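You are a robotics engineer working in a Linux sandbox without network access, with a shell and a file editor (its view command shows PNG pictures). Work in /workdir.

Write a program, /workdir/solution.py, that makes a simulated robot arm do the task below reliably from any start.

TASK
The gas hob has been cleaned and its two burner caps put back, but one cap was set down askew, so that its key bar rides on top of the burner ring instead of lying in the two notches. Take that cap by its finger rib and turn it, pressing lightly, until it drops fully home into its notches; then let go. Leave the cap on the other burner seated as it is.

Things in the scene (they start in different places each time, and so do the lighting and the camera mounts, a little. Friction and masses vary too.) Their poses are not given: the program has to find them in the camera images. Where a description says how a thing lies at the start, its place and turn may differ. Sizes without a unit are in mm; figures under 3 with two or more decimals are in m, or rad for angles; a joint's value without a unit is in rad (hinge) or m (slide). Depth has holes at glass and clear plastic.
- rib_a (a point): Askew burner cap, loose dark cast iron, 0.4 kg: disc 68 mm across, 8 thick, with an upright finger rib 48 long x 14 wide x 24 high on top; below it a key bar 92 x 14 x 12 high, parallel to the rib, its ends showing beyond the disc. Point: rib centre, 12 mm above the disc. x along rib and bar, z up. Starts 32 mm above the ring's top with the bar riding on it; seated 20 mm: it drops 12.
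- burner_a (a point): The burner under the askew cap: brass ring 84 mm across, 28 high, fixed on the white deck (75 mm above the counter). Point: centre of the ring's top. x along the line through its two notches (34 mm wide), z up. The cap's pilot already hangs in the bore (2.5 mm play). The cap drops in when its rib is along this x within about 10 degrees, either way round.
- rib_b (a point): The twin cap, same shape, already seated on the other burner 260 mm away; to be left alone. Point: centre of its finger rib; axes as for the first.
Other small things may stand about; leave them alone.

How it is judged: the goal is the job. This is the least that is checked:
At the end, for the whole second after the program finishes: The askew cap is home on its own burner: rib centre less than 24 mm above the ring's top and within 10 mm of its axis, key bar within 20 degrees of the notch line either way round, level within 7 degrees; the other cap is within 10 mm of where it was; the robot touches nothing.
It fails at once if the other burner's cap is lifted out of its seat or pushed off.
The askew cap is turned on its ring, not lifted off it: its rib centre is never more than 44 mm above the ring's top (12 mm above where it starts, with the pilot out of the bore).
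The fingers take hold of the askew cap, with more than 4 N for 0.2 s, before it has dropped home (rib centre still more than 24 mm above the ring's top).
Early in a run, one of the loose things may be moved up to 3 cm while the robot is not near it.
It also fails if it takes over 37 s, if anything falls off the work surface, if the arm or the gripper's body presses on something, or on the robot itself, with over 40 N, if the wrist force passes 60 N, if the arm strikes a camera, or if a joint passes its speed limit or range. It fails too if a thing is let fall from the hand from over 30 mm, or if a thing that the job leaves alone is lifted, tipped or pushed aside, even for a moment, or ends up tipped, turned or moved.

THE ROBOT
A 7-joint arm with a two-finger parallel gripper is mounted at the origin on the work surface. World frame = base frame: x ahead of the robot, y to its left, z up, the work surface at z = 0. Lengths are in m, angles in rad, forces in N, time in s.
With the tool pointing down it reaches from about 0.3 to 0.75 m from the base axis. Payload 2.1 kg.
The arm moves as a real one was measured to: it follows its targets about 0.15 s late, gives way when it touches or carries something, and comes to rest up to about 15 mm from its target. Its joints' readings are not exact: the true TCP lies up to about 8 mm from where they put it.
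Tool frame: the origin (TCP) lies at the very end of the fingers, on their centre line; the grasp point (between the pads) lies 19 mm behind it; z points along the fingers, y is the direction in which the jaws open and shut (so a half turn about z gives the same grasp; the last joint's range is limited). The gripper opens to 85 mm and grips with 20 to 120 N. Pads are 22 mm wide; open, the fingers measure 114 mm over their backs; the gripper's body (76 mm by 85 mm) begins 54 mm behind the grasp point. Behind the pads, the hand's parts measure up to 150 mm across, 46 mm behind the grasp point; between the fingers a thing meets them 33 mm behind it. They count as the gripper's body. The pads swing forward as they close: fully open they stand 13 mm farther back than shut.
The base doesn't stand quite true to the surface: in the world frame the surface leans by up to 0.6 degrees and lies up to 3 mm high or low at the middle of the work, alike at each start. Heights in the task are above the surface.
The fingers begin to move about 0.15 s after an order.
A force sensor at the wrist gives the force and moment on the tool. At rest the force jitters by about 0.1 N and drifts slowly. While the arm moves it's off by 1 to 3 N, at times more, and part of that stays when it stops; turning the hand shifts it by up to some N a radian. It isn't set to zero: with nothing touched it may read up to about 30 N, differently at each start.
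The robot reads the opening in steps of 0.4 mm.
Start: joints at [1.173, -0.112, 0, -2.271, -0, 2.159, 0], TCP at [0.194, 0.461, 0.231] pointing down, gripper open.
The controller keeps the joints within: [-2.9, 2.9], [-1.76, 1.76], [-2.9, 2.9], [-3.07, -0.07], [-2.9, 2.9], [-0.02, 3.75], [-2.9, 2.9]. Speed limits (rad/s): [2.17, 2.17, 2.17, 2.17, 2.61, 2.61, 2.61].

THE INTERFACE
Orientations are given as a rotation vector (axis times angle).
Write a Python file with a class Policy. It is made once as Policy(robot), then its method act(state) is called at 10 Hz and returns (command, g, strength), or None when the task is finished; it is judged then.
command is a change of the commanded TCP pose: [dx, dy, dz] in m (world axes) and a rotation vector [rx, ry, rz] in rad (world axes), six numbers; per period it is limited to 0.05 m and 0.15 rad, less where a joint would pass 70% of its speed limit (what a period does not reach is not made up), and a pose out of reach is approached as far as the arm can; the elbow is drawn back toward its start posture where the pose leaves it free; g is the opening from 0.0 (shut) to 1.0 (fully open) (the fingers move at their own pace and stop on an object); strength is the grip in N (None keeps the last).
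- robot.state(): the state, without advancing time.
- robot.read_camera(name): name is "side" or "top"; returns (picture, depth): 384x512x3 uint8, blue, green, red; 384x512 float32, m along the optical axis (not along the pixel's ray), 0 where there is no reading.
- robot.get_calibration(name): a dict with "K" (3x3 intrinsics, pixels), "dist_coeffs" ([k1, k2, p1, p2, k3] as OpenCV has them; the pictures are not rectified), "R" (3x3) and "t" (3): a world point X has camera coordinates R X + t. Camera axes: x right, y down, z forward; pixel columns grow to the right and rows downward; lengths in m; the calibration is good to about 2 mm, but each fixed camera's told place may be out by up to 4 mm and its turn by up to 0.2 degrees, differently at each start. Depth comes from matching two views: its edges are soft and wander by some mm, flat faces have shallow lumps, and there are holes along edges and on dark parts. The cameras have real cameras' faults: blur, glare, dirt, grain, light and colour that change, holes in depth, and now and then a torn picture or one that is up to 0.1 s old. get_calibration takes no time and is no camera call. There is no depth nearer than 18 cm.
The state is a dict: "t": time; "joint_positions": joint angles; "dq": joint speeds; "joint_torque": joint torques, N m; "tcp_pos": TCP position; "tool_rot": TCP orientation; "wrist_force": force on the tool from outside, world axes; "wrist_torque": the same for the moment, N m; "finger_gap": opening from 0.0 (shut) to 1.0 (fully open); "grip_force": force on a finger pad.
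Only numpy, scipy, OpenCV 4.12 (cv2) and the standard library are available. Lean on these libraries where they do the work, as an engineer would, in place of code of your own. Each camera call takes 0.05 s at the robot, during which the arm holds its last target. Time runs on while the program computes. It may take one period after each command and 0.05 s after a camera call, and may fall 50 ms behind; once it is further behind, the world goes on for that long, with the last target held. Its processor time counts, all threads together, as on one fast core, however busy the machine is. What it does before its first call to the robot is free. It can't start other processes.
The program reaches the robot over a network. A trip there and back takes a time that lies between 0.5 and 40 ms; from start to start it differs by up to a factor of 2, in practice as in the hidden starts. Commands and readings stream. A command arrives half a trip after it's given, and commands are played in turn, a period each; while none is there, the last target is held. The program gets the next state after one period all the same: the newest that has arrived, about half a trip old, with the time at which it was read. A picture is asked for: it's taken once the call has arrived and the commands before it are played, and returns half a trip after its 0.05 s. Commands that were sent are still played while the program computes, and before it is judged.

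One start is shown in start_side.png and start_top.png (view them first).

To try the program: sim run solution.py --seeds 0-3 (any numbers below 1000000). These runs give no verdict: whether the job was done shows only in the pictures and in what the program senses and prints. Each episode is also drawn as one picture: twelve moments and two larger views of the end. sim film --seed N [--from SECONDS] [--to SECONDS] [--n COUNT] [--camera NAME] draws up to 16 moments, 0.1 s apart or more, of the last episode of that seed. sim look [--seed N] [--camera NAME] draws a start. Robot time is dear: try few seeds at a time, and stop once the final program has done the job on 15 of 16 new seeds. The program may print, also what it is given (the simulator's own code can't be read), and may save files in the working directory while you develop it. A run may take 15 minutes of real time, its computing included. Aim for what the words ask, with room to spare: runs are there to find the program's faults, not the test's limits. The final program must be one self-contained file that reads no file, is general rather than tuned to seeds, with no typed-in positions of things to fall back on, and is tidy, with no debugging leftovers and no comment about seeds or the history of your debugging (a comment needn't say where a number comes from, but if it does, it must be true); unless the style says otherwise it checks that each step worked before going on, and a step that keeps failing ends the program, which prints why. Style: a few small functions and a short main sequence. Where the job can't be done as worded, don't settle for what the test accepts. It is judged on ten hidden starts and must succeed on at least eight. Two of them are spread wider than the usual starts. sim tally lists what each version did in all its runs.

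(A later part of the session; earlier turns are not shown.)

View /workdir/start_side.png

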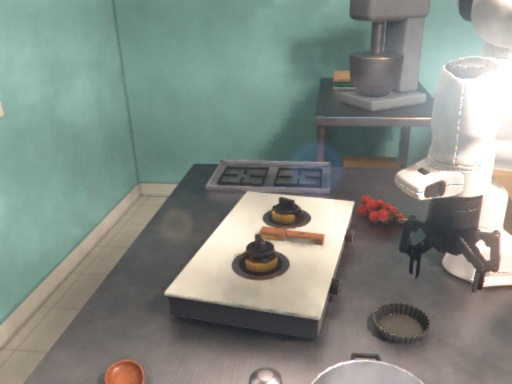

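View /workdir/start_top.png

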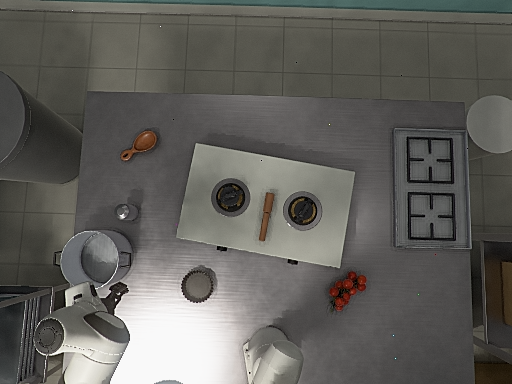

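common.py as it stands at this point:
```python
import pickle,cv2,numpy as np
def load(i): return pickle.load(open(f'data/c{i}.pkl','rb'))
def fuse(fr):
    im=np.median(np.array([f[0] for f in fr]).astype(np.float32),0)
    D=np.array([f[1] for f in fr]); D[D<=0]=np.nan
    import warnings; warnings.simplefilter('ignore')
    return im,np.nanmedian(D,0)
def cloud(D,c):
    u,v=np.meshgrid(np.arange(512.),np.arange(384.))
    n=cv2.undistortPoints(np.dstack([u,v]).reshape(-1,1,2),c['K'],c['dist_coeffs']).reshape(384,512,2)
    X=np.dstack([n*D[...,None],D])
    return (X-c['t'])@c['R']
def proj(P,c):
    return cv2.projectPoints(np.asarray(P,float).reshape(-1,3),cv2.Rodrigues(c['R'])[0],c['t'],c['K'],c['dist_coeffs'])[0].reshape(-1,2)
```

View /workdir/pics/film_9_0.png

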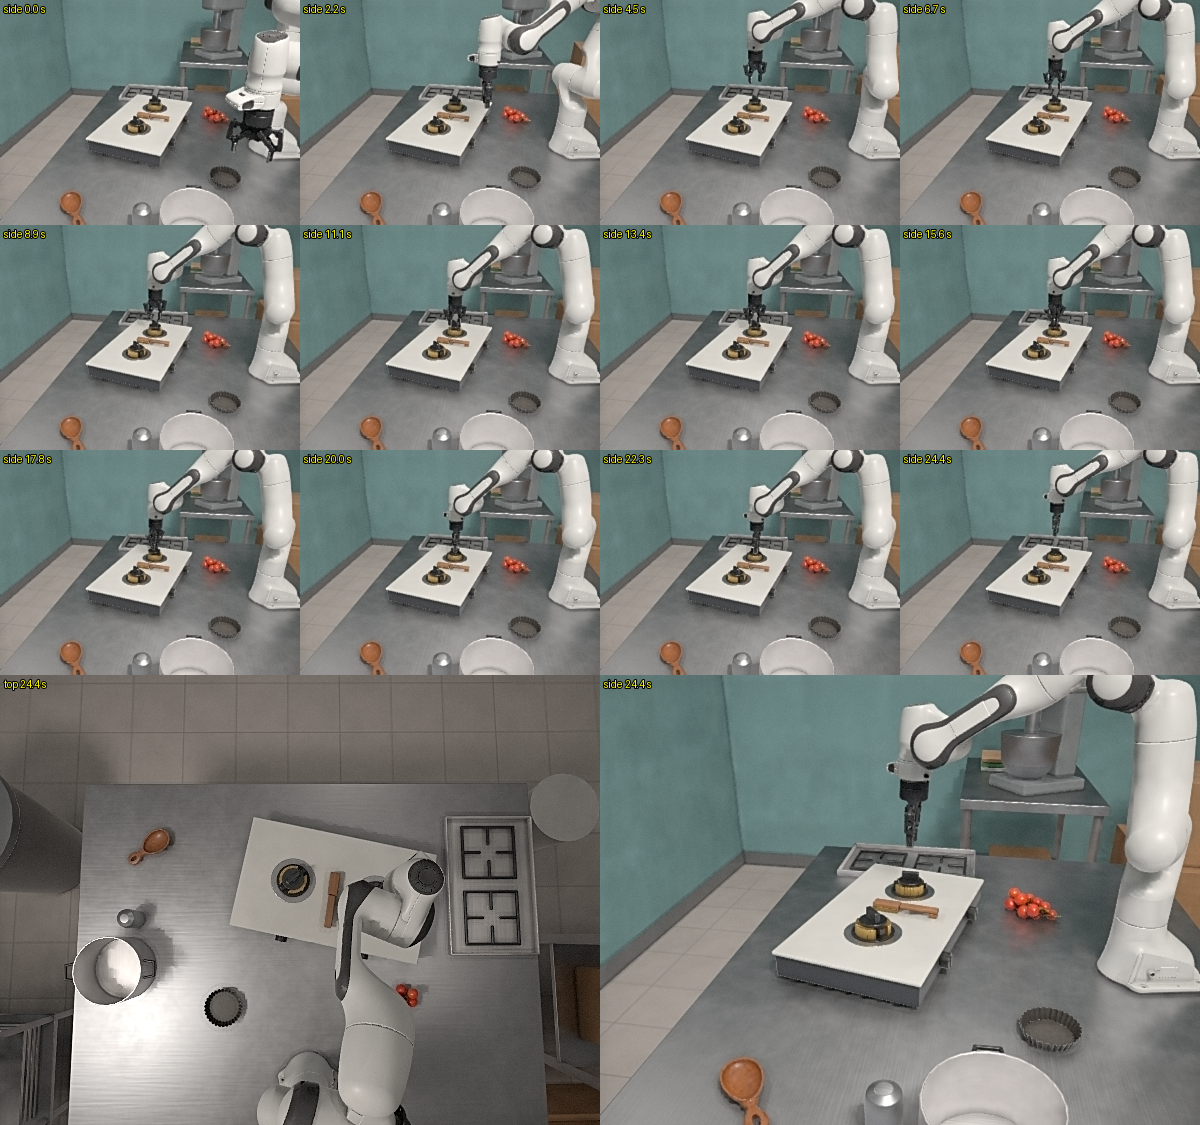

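```bash
cd /workdir; cat > solution.py <<'E'
"""Turn the askew burner cap by its rib, pressing lightly, until it drops into its notches.

The top camera finds the cap and the notch line. The wrist force sensor finds the cap's
exact height, centres the hand on it and regulates the press. Every motion is a generator
that yields one TCP command per control period.
"""
from collections import namedtuple

import cv2
import numpy as np
from scipy import ndimage
from scipy.spatial.transform import Rotation

# The hob (m).
DECK_HEIGHT = 0.075
BURNER_SPACING = 0.260
RING_HEIGHT = 0.028
SEATED_DISC = 0.036         # top of a seated cap's disc above the deck
DROP = 0.012                # how much higher an askew cap stands
RIB_WIDTH, RIB_HEIGHT = 0.014, 0.024

# The hand (m, N, s).
PERIOD = 0.1
FULL_GAP = 0.085
APPROACH_GAP = 0.050        # clears the rib, yet the fingertips land on the disc
HOVER = 0.055               # TCP above the disc before the guarded descent
GRIP_FORCE = 30.0
TOUCH_FORCE = 4.0
PRESS_FORCE = 6.0
MAX_FORCE = 30.0
COMPLIANCE = 0.0002         # m per period for each N of force error

ATTEMPTS = 3
LAST_START = 21.0           # no new attempt after this time
LAST_CONTACT = 34.0         # let go by this time, whatever has happened
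LAST_RETURN = 32.0          # after this time, withdraw without the trip back to look

Cap = namedtuple("Cap", "disc yaw lift notch")  # disc top centre, rib line, height over seat, notch line


class StepFailed(Exception):
    """A step's own check showed that it did not work."""


def wrap(angle, period=np.pi):
    """The equivalent angle nearest zero; by default for lines, which repeat every half turn."""
    return (angle + period / 2) % period - period / 2


# ---------------------------------------------------------------- perception

def read_scene(robot, frames=7):
    """Median of several top views: the picture, each pixel's world point, and the calibration."""
    cal = robot.get_calibration("top")
    pictures, depths = zip(*(robot.read_camera("top") for _ in range(frames)))
    depths = np.sort(depths, axis=0)    # holes read 0 and sort first
    middle = np.minimum((frames + (depths <= 0).sum(axis=0)) // 2, frames - 1)
    depth = np.take_along_axis(depths, middle[None], axis=0)[0]
    depth[depth <= 0] = np.nan
    pixels = np.indices(depth.shape, dtype=np.float32)[::-1].reshape(2, -1).T
    rays = cv2.undistortPoints(pixels[:, None], cal["K"], cal["dist_coeffs"]).reshape(*depth.shape, 2)
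    points = (np.dstack([rays * depth[..., None], depth]) - cal["t"]) @ cal["R"]
    return np.median(pictures, axis=0).astype(np.float32), points, cal


def find_deck(points):
    """The deck's outline as a pixel mask, and its plane z = [x, y, 1] @ plane."""
    level = ndimage.binary_opening(abs(points[..., 2] - DECK_HEIGHT) < 0.015, iterations=2)
    labels, count = ndimage.label(level)
    if count == 0:
        raise StepFailed("the hob's deck is not in view")
    deck = labels == 1 + np.bincount(labels.ravel())[1:].argmax()
    x, y, z = points[ndimage.binary_erosion(deck, iterations=2)].T
    plane = np.linalg.lstsq(np.c_[x, y, np.ones_like(x)], z, rcond=None)[0]
    hull = cv2.convexHull(cv2.findNonZero(deck.astype(np.uint8)))
    return cv2.fillConvexPoly(np.zeros(deck.shape, np.uint8), hull, 1) > 0, plane


def fit_rib(xy, height):
    """Centre, direction and disc height of the cap these points show; None if they show no cap."""
    inner = np.linalg.norm(xy - xy.mean(axis=0), axis=1) < 0.030
    if inner.sum() < 50:
        return None
    disc = np.percentile(height[inner], 35)
    above = height - disc - RIB_HEIGHT / 2
    rib = inner & (above > 0)
    if rib.sum() < 12 or abs(disc - SEATED_DISC - DROP / 2) > 1.2 * DROP:
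        return None
    spread, axes = np.linalg.eigh(np.cov(xy[rib].T, aweights=above[rib]))
    if spread[1] < 3 * spread[0]:
        return None
    return np.average(xy[rib], axis=0, weights=above[rib]), wrap(np.arctan2(axes[1, 1], axes[0, 1])), disc


def find_notch(picture, height, cal, ring_top, rib_yaw):
    """The notch line: where the rim showing round the disc is neither brass nor at full height."""
    angles = np.radians(np.arange(0, 360, 2))
    angles = angles[abs(wrap(angles - rib_yaw)) > np.radians(14)]   # the key bar hides the rest
    radii = np.linspace(0.036, 0.041, 4)
    rim = ring_top + radii[:, None, None] * np.c_[np.cos(angles), np.sin(angles), 0 * angles]
    uv = cv2.projectPoints(rim.reshape(-1, 3), cv2.Rodrigues(cal["R"])[0], cal["t"], cal["K"],
                           cal["dist_coeffs"])[0].reshape(len(radii), -1, 2).astype(np.float32)
    brass = picture[..., 2] - picture[..., 0]
    fullness = np.fmin(height, RING_HEIGHT).astype(np.float32)
    profiles = [cv2.remap(cue, uv, None, cv2.INTER_LINEAR).mean(axis=0) for cue in (brass, fullness)]
    lines = np.radians(np.arange(-90, 90))
    templates = np.clip((np.degrees(abs(wrap(angles - lines[:, None]))) - 26) / 5, -1, 1)
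    return lines[np.nansum(np.corrcoef(profiles, templates)[:2, 2:], axis=0).argmax()]


def find_caps(robot):
    """Both caps, the higher one first."""
    picture, points, cal = read_scene(robot)
    outline, plane = find_deck(points)
    height = points[..., 2] - points[..., :2] @ plane[:2] - plane[2]
    labels, count = ndimage.label(outline & (height > RING_HEIGHT + 0.002))
    caps = []
    for label in range(1, count + 1):
        blob = labels == label
        fit = fit_rib(points[blob][:, :2], height[blob])
        if fit is not None:
            centre, yaw, disc = fit
            deck_z = plane @ [*centre, 1]
            notch = find_notch(picture, height, cal, np.r_[centre, deck_z + RING_HEIGHT], yaw)
            caps.append(Cap(np.r_[centre, deck_z + disc], yaw, disc - SEATED_DISC, notch))
    for high in caps:
        for low in caps:
            if high.lift >= low.lift and abs(np.linalg.norm(high.disc - low.disc) - BURNER_SPACING) < 0.02:
                return high, low
    raise StepFailed(f"no pair of burner caps in view ({len(caps)} cap-like things)")


# ---------------------------------------------------------------- motion

class Hand:
    """The latest sensor readings, the gripper's order, and basic motions with the tool pointing down."""

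    def __init__(self):
        self.order = FULL_GAP
        self.yaw = 0.0
        self.force_zero = np.zeros(3)

    def update(self, state):
        self.time = state["t"]
        self.pos = np.array(state["tcp_pos"])
        self.rot = Rotation.from_rotvec(state["tool_rot"])
        x_axis = self.rot.apply([1, 0, 0])
        self.yaw += wrap(np.arctan2(x_axis[1], x_axis[0]) - self.yaw, 2 * np.pi)
        self.force = state["wrist_force"] - self.force_zero
        self.gap = state["finger_gap"] * FULL_GAP
        self.grip = state["grip_force"]

    def error(self, pos, yaw):
        """The six-vector from the present pose to an upright one."""
        tilt = Rotation.from_euler("xz", [np.pi, self.yaw]) * self.rot.inv()
        return np.r_[pos - self.pos, tilt.as_rotvec()[:2], yaw - self.yaw]

    def wait(self, seconds):
        for _ in range(round(seconds / PERIOD)):
            yield np.zeros(6)

    def move(self, pos, yaw):
        """A smooth straight move, then a pause for the arm to catch up."""
        change = self.error(pos, yaw)
        seconds = max(0.6, np.linalg.norm(change[:3]) / 0.35, abs(change[5]) / 0.95)
        u = np.linspace(0, 1, round(seconds / PERIOD) + 1)
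        for share in np.diff(3 * u**2 - 2 * u**3):
            yield share * change
        yield from self.wait(0.3)

    def settle(self, pos, yaw):
        """Work off the error with which the arm comes to rest."""
        for _ in range(30):
            error = self.error(pos, yaw)
            if np.linalg.norm(error[:3]) < 0.003 and np.linalg.norm(error[3:]) < 0.015:
                return
            yield 0.2 * error
        if np.linalg.norm(error[:3]) > 0.008:
            raise StepFailed("the hand cannot get above the cap")

    def zero_force(self):
        readings = []
        for _ in range(3):
            yield np.zeros(6)
            readings.append(self.force)
        self.force_zero = self.force_zero + np.mean(readings[1:], axis=0)
        yield np.zeros(6)

    def check_contact(self):
        if np.linalg.norm(self.force) > MAX_FORCE:
            raise StepFailed("too much force on the wrist")
        if self.time > LAST_CONTACT:
            raise StepFailed("out of time")

    def comply(self, press=None, turn=0.0):
        """One command that gives way sideways, presses with the given force if any, and turns."""
        self.check_contact()
        down = 0.0 if press is None else press - self.force[2]
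        shift = COMPLIANCE * np.r_[self.force[:2], -down]
        return np.r_[np.clip(shift, -0.002, 0.002), 0, 0, turn]


# ---------------------------------------------------------------- steps of the job

def plan_turn(cap):
    """Hand yaw at the grasp and at the notch: the short way round, well inside the last joint's range."""
    turn = wrap(cap.notch - cap.yaw)
    bearing = np.arctan2(cap.disc[1], cap.disc[0])
    midway = bearing + wrap(cap.yaw + turn / 2 - bearing)
    return midway - turn / 2, midway + turn / 2


def approach(hand, cap, yaw, travel_z):
    hand.order = APPROACH_GAP
    hover = cap.disc + [0, 0, HOVER]
    yield from hand.move(np.r_[hover[:2], travel_z], yaw)
    yield from hand.move(hover, yaw)
    yield from hand.settle(hover, yaw)
    yield from hand.zero_force()


def straddle_rib(hand, cap, yaw):
    """Lower the fingertips onto the disc, then back off to leave room for the pads' forward swing."""
    touching = 0
    while touching < 2:
        hand.check_contact()
        height = hand.pos[2] - cap.disc[2]
        if height < -0.020:
            raise StepFailed("the fingers found no disc")
        command = 0.15 * hand.error(cap.disc, yaw)
        command[2] = -np.interp(height, [0.010, 0.030], [0.0015, 0.004])
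        yield command
        touching = touching + 1 if hand.force[2] > TOUCH_FORCE else 0
    touch_z = hand.pos[2]
    if touch_z - cap.disc[2] > 0.012:
        raise StepFailed("the fingers met something above the disc")
    while hand.pos[2] < touch_z + 0.003:
        hand.check_contact()
        yield np.r_[0, 0, 0.003 if hand.force[2] > TOUCH_FORCE / 2 else 0.0015, 0, 0, 0]


def grasp_rib(hand):
    """Close slowly, letting the rib centre the hand."""
    for hand.order in np.r_[np.linspace(0.040, 0.010, 15), np.zeros(4)]:
        yield hand.comply()
    if abs(hand.gap - RIB_WIDTH) > 0.004 or hand.grip < GRIP_FORCE / 2:
        raise StepFailed(f"the rib is not in the fingers (gap {hand.gap * 1000:.0f} mm)")


def press_down(hand):
    """Press until the cap bears the force and sinks no further; return the hand's height."""
    heights = []
    while len(heights) < 4 or np.ptp(heights[-4:]) > 0.0005 or hand.force[2] < 0.7 * PRESS_FORCE:
        yield hand.comply(PRESS_FORCE)
        heights.append(hand.pos[2])
        if heights[0] - heights[-1] > 2 * DROP:
            raise StepFailed("nothing bears the cap")
    return heights[-1]


def turn_until_drop(hand, notch_yaw, riding_z):
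    """Turn to the notch line under a light press; if the cap stays up, sweep to either side of it."""
    sweep = np.copysign(np.radians(20), notch_yaw - hand.yaw)
    for goal in (notch_yaw + sweep, notch_yaw - sweep):
        direction = np.sign(goal - hand.yaw)
        while direction * (goal - hand.yaw) > 0:
            if riding_z - hand.pos[2] > DROP / 3:
                return
            rate = np.interp(abs(notch_yaw - hand.yaw), [0.2, 0.45], [0.02, 0.055])
            yield hand.comply(PRESS_FORCE, direction * rate)
    raise StepFailed("the cap did not drop near the notch line")


def seat_cap(hand, cap, travel_z):
    grasp_yaw, notch_yaw = plan_turn(cap)
    yield from approach(hand, cap, grasp_yaw, travel_z)
    yield from straddle_rib(hand, cap, grasp_yaw)
    yield from grasp_rib(hand)
    riding_z = yield from press_down(hand)
    yield from turn_until_drop(hand, notch_yaw, riding_z)
    drop = riding_z - (yield from press_down(hand))
    if drop < 0.8 * DROP:
        raise StepFailed(f"the cap dropped only {drop * 1000:.1f} mm")
    print(f"The cap dropped {drop * 1000:.1f} mm after a turn of {np.degrees(hand.yaw - grasp_yaw):.0f} degrees.")


def let_go(hand, travel_z):
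    """Ease the press so that the hand does not spring onto the disc, open, and rise clear."""
    for _ in range(3):
        yield np.r_[0, 0, np.clip(0.0003 * hand.force[2], 0, 0.002), 0, 0, 0]
    hand.order = APPROACH_GAP
    yield from hand.wait(0.5)
    yield from hand.move(np.r_[hand.pos[:2], travel_z], hand.yaw)


def run_job(robot, hand):
    """Look, seat the cap, withdraw and look again, until both caps are seen to be home."""
    lookout, lookout_yaw = hand.pos, hand.yaw
    for attempt in range(ATTEMPTS + 1):
        try:
            cap, twin = find_caps(robot)
        except StepFailed as failure:
            print(f"Look failed: {failure}.")
            continue
        if cap.lift - twin.lift < DROP / 3:
            print("Done: both caps are seen to be seated.")
            return
        if attempt == ATTEMPTS or hand.time > LAST_START:
            break
        try:
            yield from seat_cap(hand, cap, lookout[2])
        except StepFailed as failure:
            print(f"Attempt failed: {failure}.")
        yield from let_go(hand, lookout[2])
        if hand.time > LAST_RETURN:
            break
        yield from hand.move(lookout, lookout_yaw)
    print("Stopping: out of time or attempts, and the cap has not been seen seated.")


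class Policy:
    def __init__(self, robot):
        self.hand = Hand()
        self.job = run_job(robot, self.hand)

    def act(self, state):
        self.hand.update(state)
        command = next(self.job, None)
        return None if command is None else (command, self.hand.order / FULL_GAP, GRIP_FORCE)
E
cat > mkdev.py <<'E'
import sys
# builds an instrumented copy; optional injected error (along rib mm, across rib mm, notch deg)
a,b,n=map(float,(sys.argv[1:]+[0,0,0])[:3])
open('dev.py','w').write(open('solution.py').read()+f'''
import pickle,time as _t
INJ=({a},{b},{n})
'''+'''
_fc=find_caps; _rs=read_scene; LOG=[]; REF=[np.zeros(3)]; PICS=[]; TAG='%d'%(_t.time_ns()//1000%10**10)
def read_scene(robot):
    r=_rs(robot); PICS.append(r); return r
def find_caps(robot):
    c,t=_fc(robot)
    for k in (c,t): print('  cap',(k.disc*1e3).round(1),'yaw %.0f notch %.0f lift %.1f'%(np.degrees(k.yaw),np.degrees(k.notch),k.lift*1e3))
    REF[0]=c.disc; u=np.array([np.cos(c.yaw),np.sin(c.yaw),0]); v=np.array([-u[1],u[0],0])
    if len(PICS)==1: c=c._replace(disc=c.disc+(INJ[0]*u+INJ[1]*v)*1e-3,notch=c.notch+np.radians(INJ[2]))
    return c,t
_P=Policy
class Policy(_P):
    ph=None; fm=0
    def act(s,st):
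        r=_P.act(s,st); h=s.hand; g=s.job; names=[]
        while g is not None and g.gi_frame is not None: names.append(g.gi_code.co_name); g=g.gi_yieldfrom
        ph=names[2] if len(names)>2 and names[1]=='seat_cap' else names[1] if len(names)>1 else 'end'
        line=f"{h.time:.1f} {ph} p {((h.pos-REF[0])*1e3).round(1)} yaw {np.degrees(h.yaw):.1f} tilt {np.degrees(h.rot.as_matrix()[:2,2]).round(1)} f {h.force.round(1)} gap {h.gap*1e3:.1f} {h.grip:.0f}"
        LOG.append(line)
        if ph!=s.ph:
            if ph not in('approach','move'): print('   ',line,'fmax %.1f'%s.fm)
            s.fm=0
        s.fm=max(s.fm,np.linalg.norm(h.force)); s.ph=ph
        if r is None:
            open(f'/workdir/logs/{TAG}.txt','w').write('\\n'.join(LOG)); pickle.dump(PICS,open(f'/workdir/logs/{TAG}.pkl','wb')); print('  log',TAG)
        return r
''')
E
mkdir -p logs; python3 - <<'E'
import solution as S,pickle,time,numpy as np
class R:
    def __init__(s,i): s.d=pickle.load(open(f'data/c{i}.pkl','rb')); s.k=0
    def get_calibration(s,n): return s.d[n+'_cal']
    def read_camera(s,n): s.k+=1; return s.d[n][s.k]
for i in range(8):
    r=R(i);t=time.time();c=S.find_caps(r);print(round(time.time()-t,2),[(np.degrees([k.yaw,k.notch]).round(),round(k.lift*1e3,1)) for k in c],np.degrees(S.plan_turn(c[0])).round())
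E
python3 mkdev.py; sim run dev.py --seeds 1-4
```

```text
0.23 [(array([-50.,   1.]), np.float64(11.8)), (array([-47., -47.]), np.float64(0.8))] [-50.   1.]
0.24 [(array([ 43., -20.]), np.float64(12.7)), (array([-7.,  4.]), np.float64(0.1))] [ 43. -20.]
0.23 [(array([-83., -43.]), np.float64(11.5)), (array([-32., -34.]), np.float64(0.5))] [-83. -43.]
0.23 [(array([-70., -32.]), np.float64(12.3)), (array([ -9., -12.]), np.float64(0.2))] [-70. -32.]
0.18 [(array([51.,  6.]), np.float64(11.3)), (array([17., 14.]), np.float64(0.5))] [51.  6.]
0.27 [(array([ 25., -14.]), np.float64(11.6)), (array([21., 20.]), np.float64(1.0))] [ 25. -14.]
0.17 [(array([ 40., -37.]), np.float64(12.2)), (array([-23., -25.]), np.float64(0.8))] [ 40. -37.]
0.23 [(array([-20.,  14.]), np.float64(11.9)), (array([-25., -22.]), np.float64(0.7))] [-20.  14.]
seed 1: ran (18.17 s)
  peaks (forces smoothed over 0.04 s; joint_speed as a share of its limit): {'wrist_N': 6.64, 'joint_speed': 0.34}
  printed:
      cap [493.7 -18.1 121.7] yaw 51 notch 7 lift 11.6
      cap [441.7 234.4 112.3] yaw 18 notch 14 lift -0.1
        4.0 straddle_rib p [ 1.5 -0.3 55.6] yaw 51.5 tilt [-0.5 -0.2] f [-0.4 -0.   0.1] gap 50.0 0 fmax 17.5
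        7.4 grasp_rib p [5.9 0.8 0.8] yaw 51.7 tilt [1.3 0.1] f [-0.3 -0.3  0.4] gap 50.0 0 fmax 7.2
        9.3 press_down p [ 8.3 -2.8  5.1] yaw 51.3 tilt [1.8 0.2] f [ 2.2 -0.9 -2.1] gap 13.7 29 fmax 6.4
        10.0 turn_until_drop p [ 9.1 -3.4  4. ] yaw 51.4 tilt [1.7 0.2] f [-0.6 -0.6  4.5] gap 13.3 29 fmax 4.0
        12.0 press_down p [12.9 -9.4 -1.9] yaw 9.5 tilt [1.5 0.2] f [ 4.3 -2.7 -1.9] gap 13.3 30 fmax 6.3
    The cap dropped 12.0 mm after a turn of -44 degrees.
        12.6 let_go p [ 13.6 -10.   -8. ] yaw 7.1 tilt [1.2 0.1] f [-1.8 -0.2  4.2] gap 13.3 29 fmax 5.5
      cap [440.5 234.2 113. ] yaw 19 notch 14 lift 0.6
      cap [491.2 -18.9 109.1] yaw 8 notch 5 lift -1.0
    Done: both caps are seen to be seated.
        16.3 end p [-250.2  223.1  111.5] yaw 66.8 tilt [-0.8 -0.3] f [0.6 0.4 0.3] gap 50.0 0 fmax 4.4
      log 7058209103
seed 2: ran (20.15 s)
  peaks (forces smoothed over 0.04 s; joint_speed as a share of its limit): {'wrist_N': 6.7, 'joint_speed': 0.39}
  printed:
      cap [ 617.4 -116.8  125.4] yaw -82 notch -42 lift 11.3
      cap [662.5 139.7 116.6] yaw -32 notch -34 lift 0.4
        5.7 straddle_rib p [ 0.5  1.3 55.4] yaw -82.3 tilt [0.1 0.4] f [ 0.1 -0.2 -0.1] gap 50.0 0 fmax 26.1
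        9.0 grasp_rib p [ 1.6 -0.3 -1. ] yaw -82.2 tilt [ 0.4 -0.1] f [ 0.1 -0.2 -0.6] gap 50.0 0 fmax 5.8
        10.9 press_down p [ 1.8 -1.5  2.1] yaw -82.2 tilt [ 0.6 -0.2] f [-2.6  0.3  0.9] gap 13.3 29 fmax 4.7
        11.5 turn_until_drop p [ 1.2 -1.5  1.8] yaw -82.2 tilt [ 0.5 -0.1] f [-1.8  0.2  4.9] gap 13.3 29 fmax 3.2
        13.3 press_down p [-6.7 -1.  -5.4] yaw -45.6 tilt [-0.1  0.6] f [ 0.8  0.9 -4.1] gap 13.3 30 fmax 6.0
    The cap dropped 12.2 mm after a turn of 39 degrees.
        14.3 let_go p [ -4.8  -1.4 -10.4] yaw -43.1 tilt [0.4 0.5] f [-1.   0.2  4.6] gap 13.3 30 fmax 4.2
      cap [662.7 140.2 116.4] yaw -30 notch -33 lift 0.2
      cap [ 619.  -116.3  113.2] yaw -43 notch -42 lift -0.9
    Done: both caps are seen to be seated.
        18.4 end p [-473.1  316.7  110. ] yaw 66.6 tilt [-1.7 -0.3] f [ 0.8 -0.3  0.3] gap 50.0 0 fmax 4.4
      log 7058225236
seed 3: ran (19.21 s)
  peaks (forces smoothed over 0.04 s; joint_speed as a share of its limit): {'wrist_N': 9.88, 'joint_speed': 0.43}
  printed:
      cap [ 436.  -136.2  123.2] yaw 43 notch -20 lift 13.2
      cap [427.4 122.9 111.1] yaw -6 notch 4 lift 0.2
        3.9 straddle_rib p [ 0.7 -0.4 56.5] yaw 43.4 tilt [-0.5 -0.2] f [-0.1  0.1  0. ] gap 50.0 0 fmax 11.0
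        7.4 grasp_rib p [ 2.2 -0.4 -1.3] yaw 43.5 tilt [ 0.6 -0.1] f [-0.3 -0.3 -0.3] gap 50.0 0 fmax 10.4
        9.3 press_down p [ 3.8 -1.8  2.5] yaw 43.4 tilt [ 1.  -0.3] f [-0.1 -0.  -3. ] gap 13.3 30 fmax 2.8
        10.1 turn_until_drop p [ 3.6 -1.8  2.3] yaw 43.4 tilt [ 1.  -0.3] f [-0.5  0.1  4.4] gap 13.3 31 fmax 3.7
        12.7 press_down p [ 1.7 -1.9 -4.9] yaw -17.5 tilt [ 0.5 -0.3] f [ 2.3 -0.6 -2.3] gap 13.3 30 fmax 6.0
    The cap dropped 11.9 mm after a turn of -63 degrees.
        13.5 let_go p [ 2.1 -1.6 -9.6] yaw -19.9 tilt [ 0.4 -0.3] f [-1.2  0.2  4.5] gap 13.3 31 fmax 4.2
      cap [ 436.2 -135.   110.7] yaw -22 notch -20 lift 0.8
      cap [427.4 122.6 111. ] yaw -6 notch 4 lift 0.2
    Done: both caps are seen to be seated.
        17.4 end p [-247.5  593.   113.2] yaw 65.0 tilt [-1.3  0. ] f [ 0.1 -0.1 -0.4] gap 50.0 0 fmax 4.2
      log 7058044246
seed 4: ran (19.73 s)
  peaks (forces smoothed over 0.04 s; joint_speed as a share of its limit): {'wrist_N': 8.9, 'joint_speed': 0.33}
  printed:
      cap [600.3 -20.  118.9] yaw -70 notch -32 lift 12.5
      cap [647.3 233.8 108.5] yaw -8 notch -12 lift 0.3
        5.8 straddle_rib p [-0.1  1.5 55.3] yaw -69.6 tilt [0.1 0.5] f [-0.  0. -0.] gap 50.0 0 fmax 20.6
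        8.8 grasp_rib p [ 2.2 -0.1  5.7] yaw -69.5 tilt [ 0.5 -0. ] f [-0.4  0.1 -0.1] gap 50.0 0 fmax 8.7
        10.8 press_down p [3.6 0.  9.5] yaw -69.5 tilt [ 0.8 -0. ] f [-0.5  0.1 -1.1] gap 13.3 30 fmax 6.6
        11.8 turn_until_drop p [3.3 0.  9.2] yaw -69.5 tilt [0.8 0. ] f [0.3 0.1 4.6] gap 13.3 31 fmax 4.0
        13.2 press_down p [-0.1  0.1  1.7] yaw -40.7 tilt [0.3 0.3] f [ 0.9 -0.4 -4.2] gap 13.3 30 fmax 8.2
    The cap dropped 11.9 mm after a turn of 32 degrees.
        13.9 let_go p [-0.3 -0.7 -2.7] yaw -37.7 tilt [0.2 0.4] f [-1.6  0.6  5. ] gap 13.3 31 fmax 4.3
      cap [597.4 -20.  106.9] yaw -39 notch -33 lift 0.6
      cap [649.1 234.2 107.2] yaw -9 notch -11 lift -1.0
    Done: both caps are seen to be seated.
        17.9 end p [-410.1  479.2  118.8] yaw 66.7 tilt [-1.8 -0.4] f [-0.5 -0.5  0.2] gap 50.0 0 fmax 5.7
      log 7058226015
seed 1 drawn, picture: /workdir/pics/film_13_1.png
seed 2 drawn, picture: /workdir/pics/film_13_2.png
seed 3 drawn, picture: /workdir/pics/film_13_3.png
seed 4 drawn, picture: /workdir/pics/film_13_4.png
4 run
```

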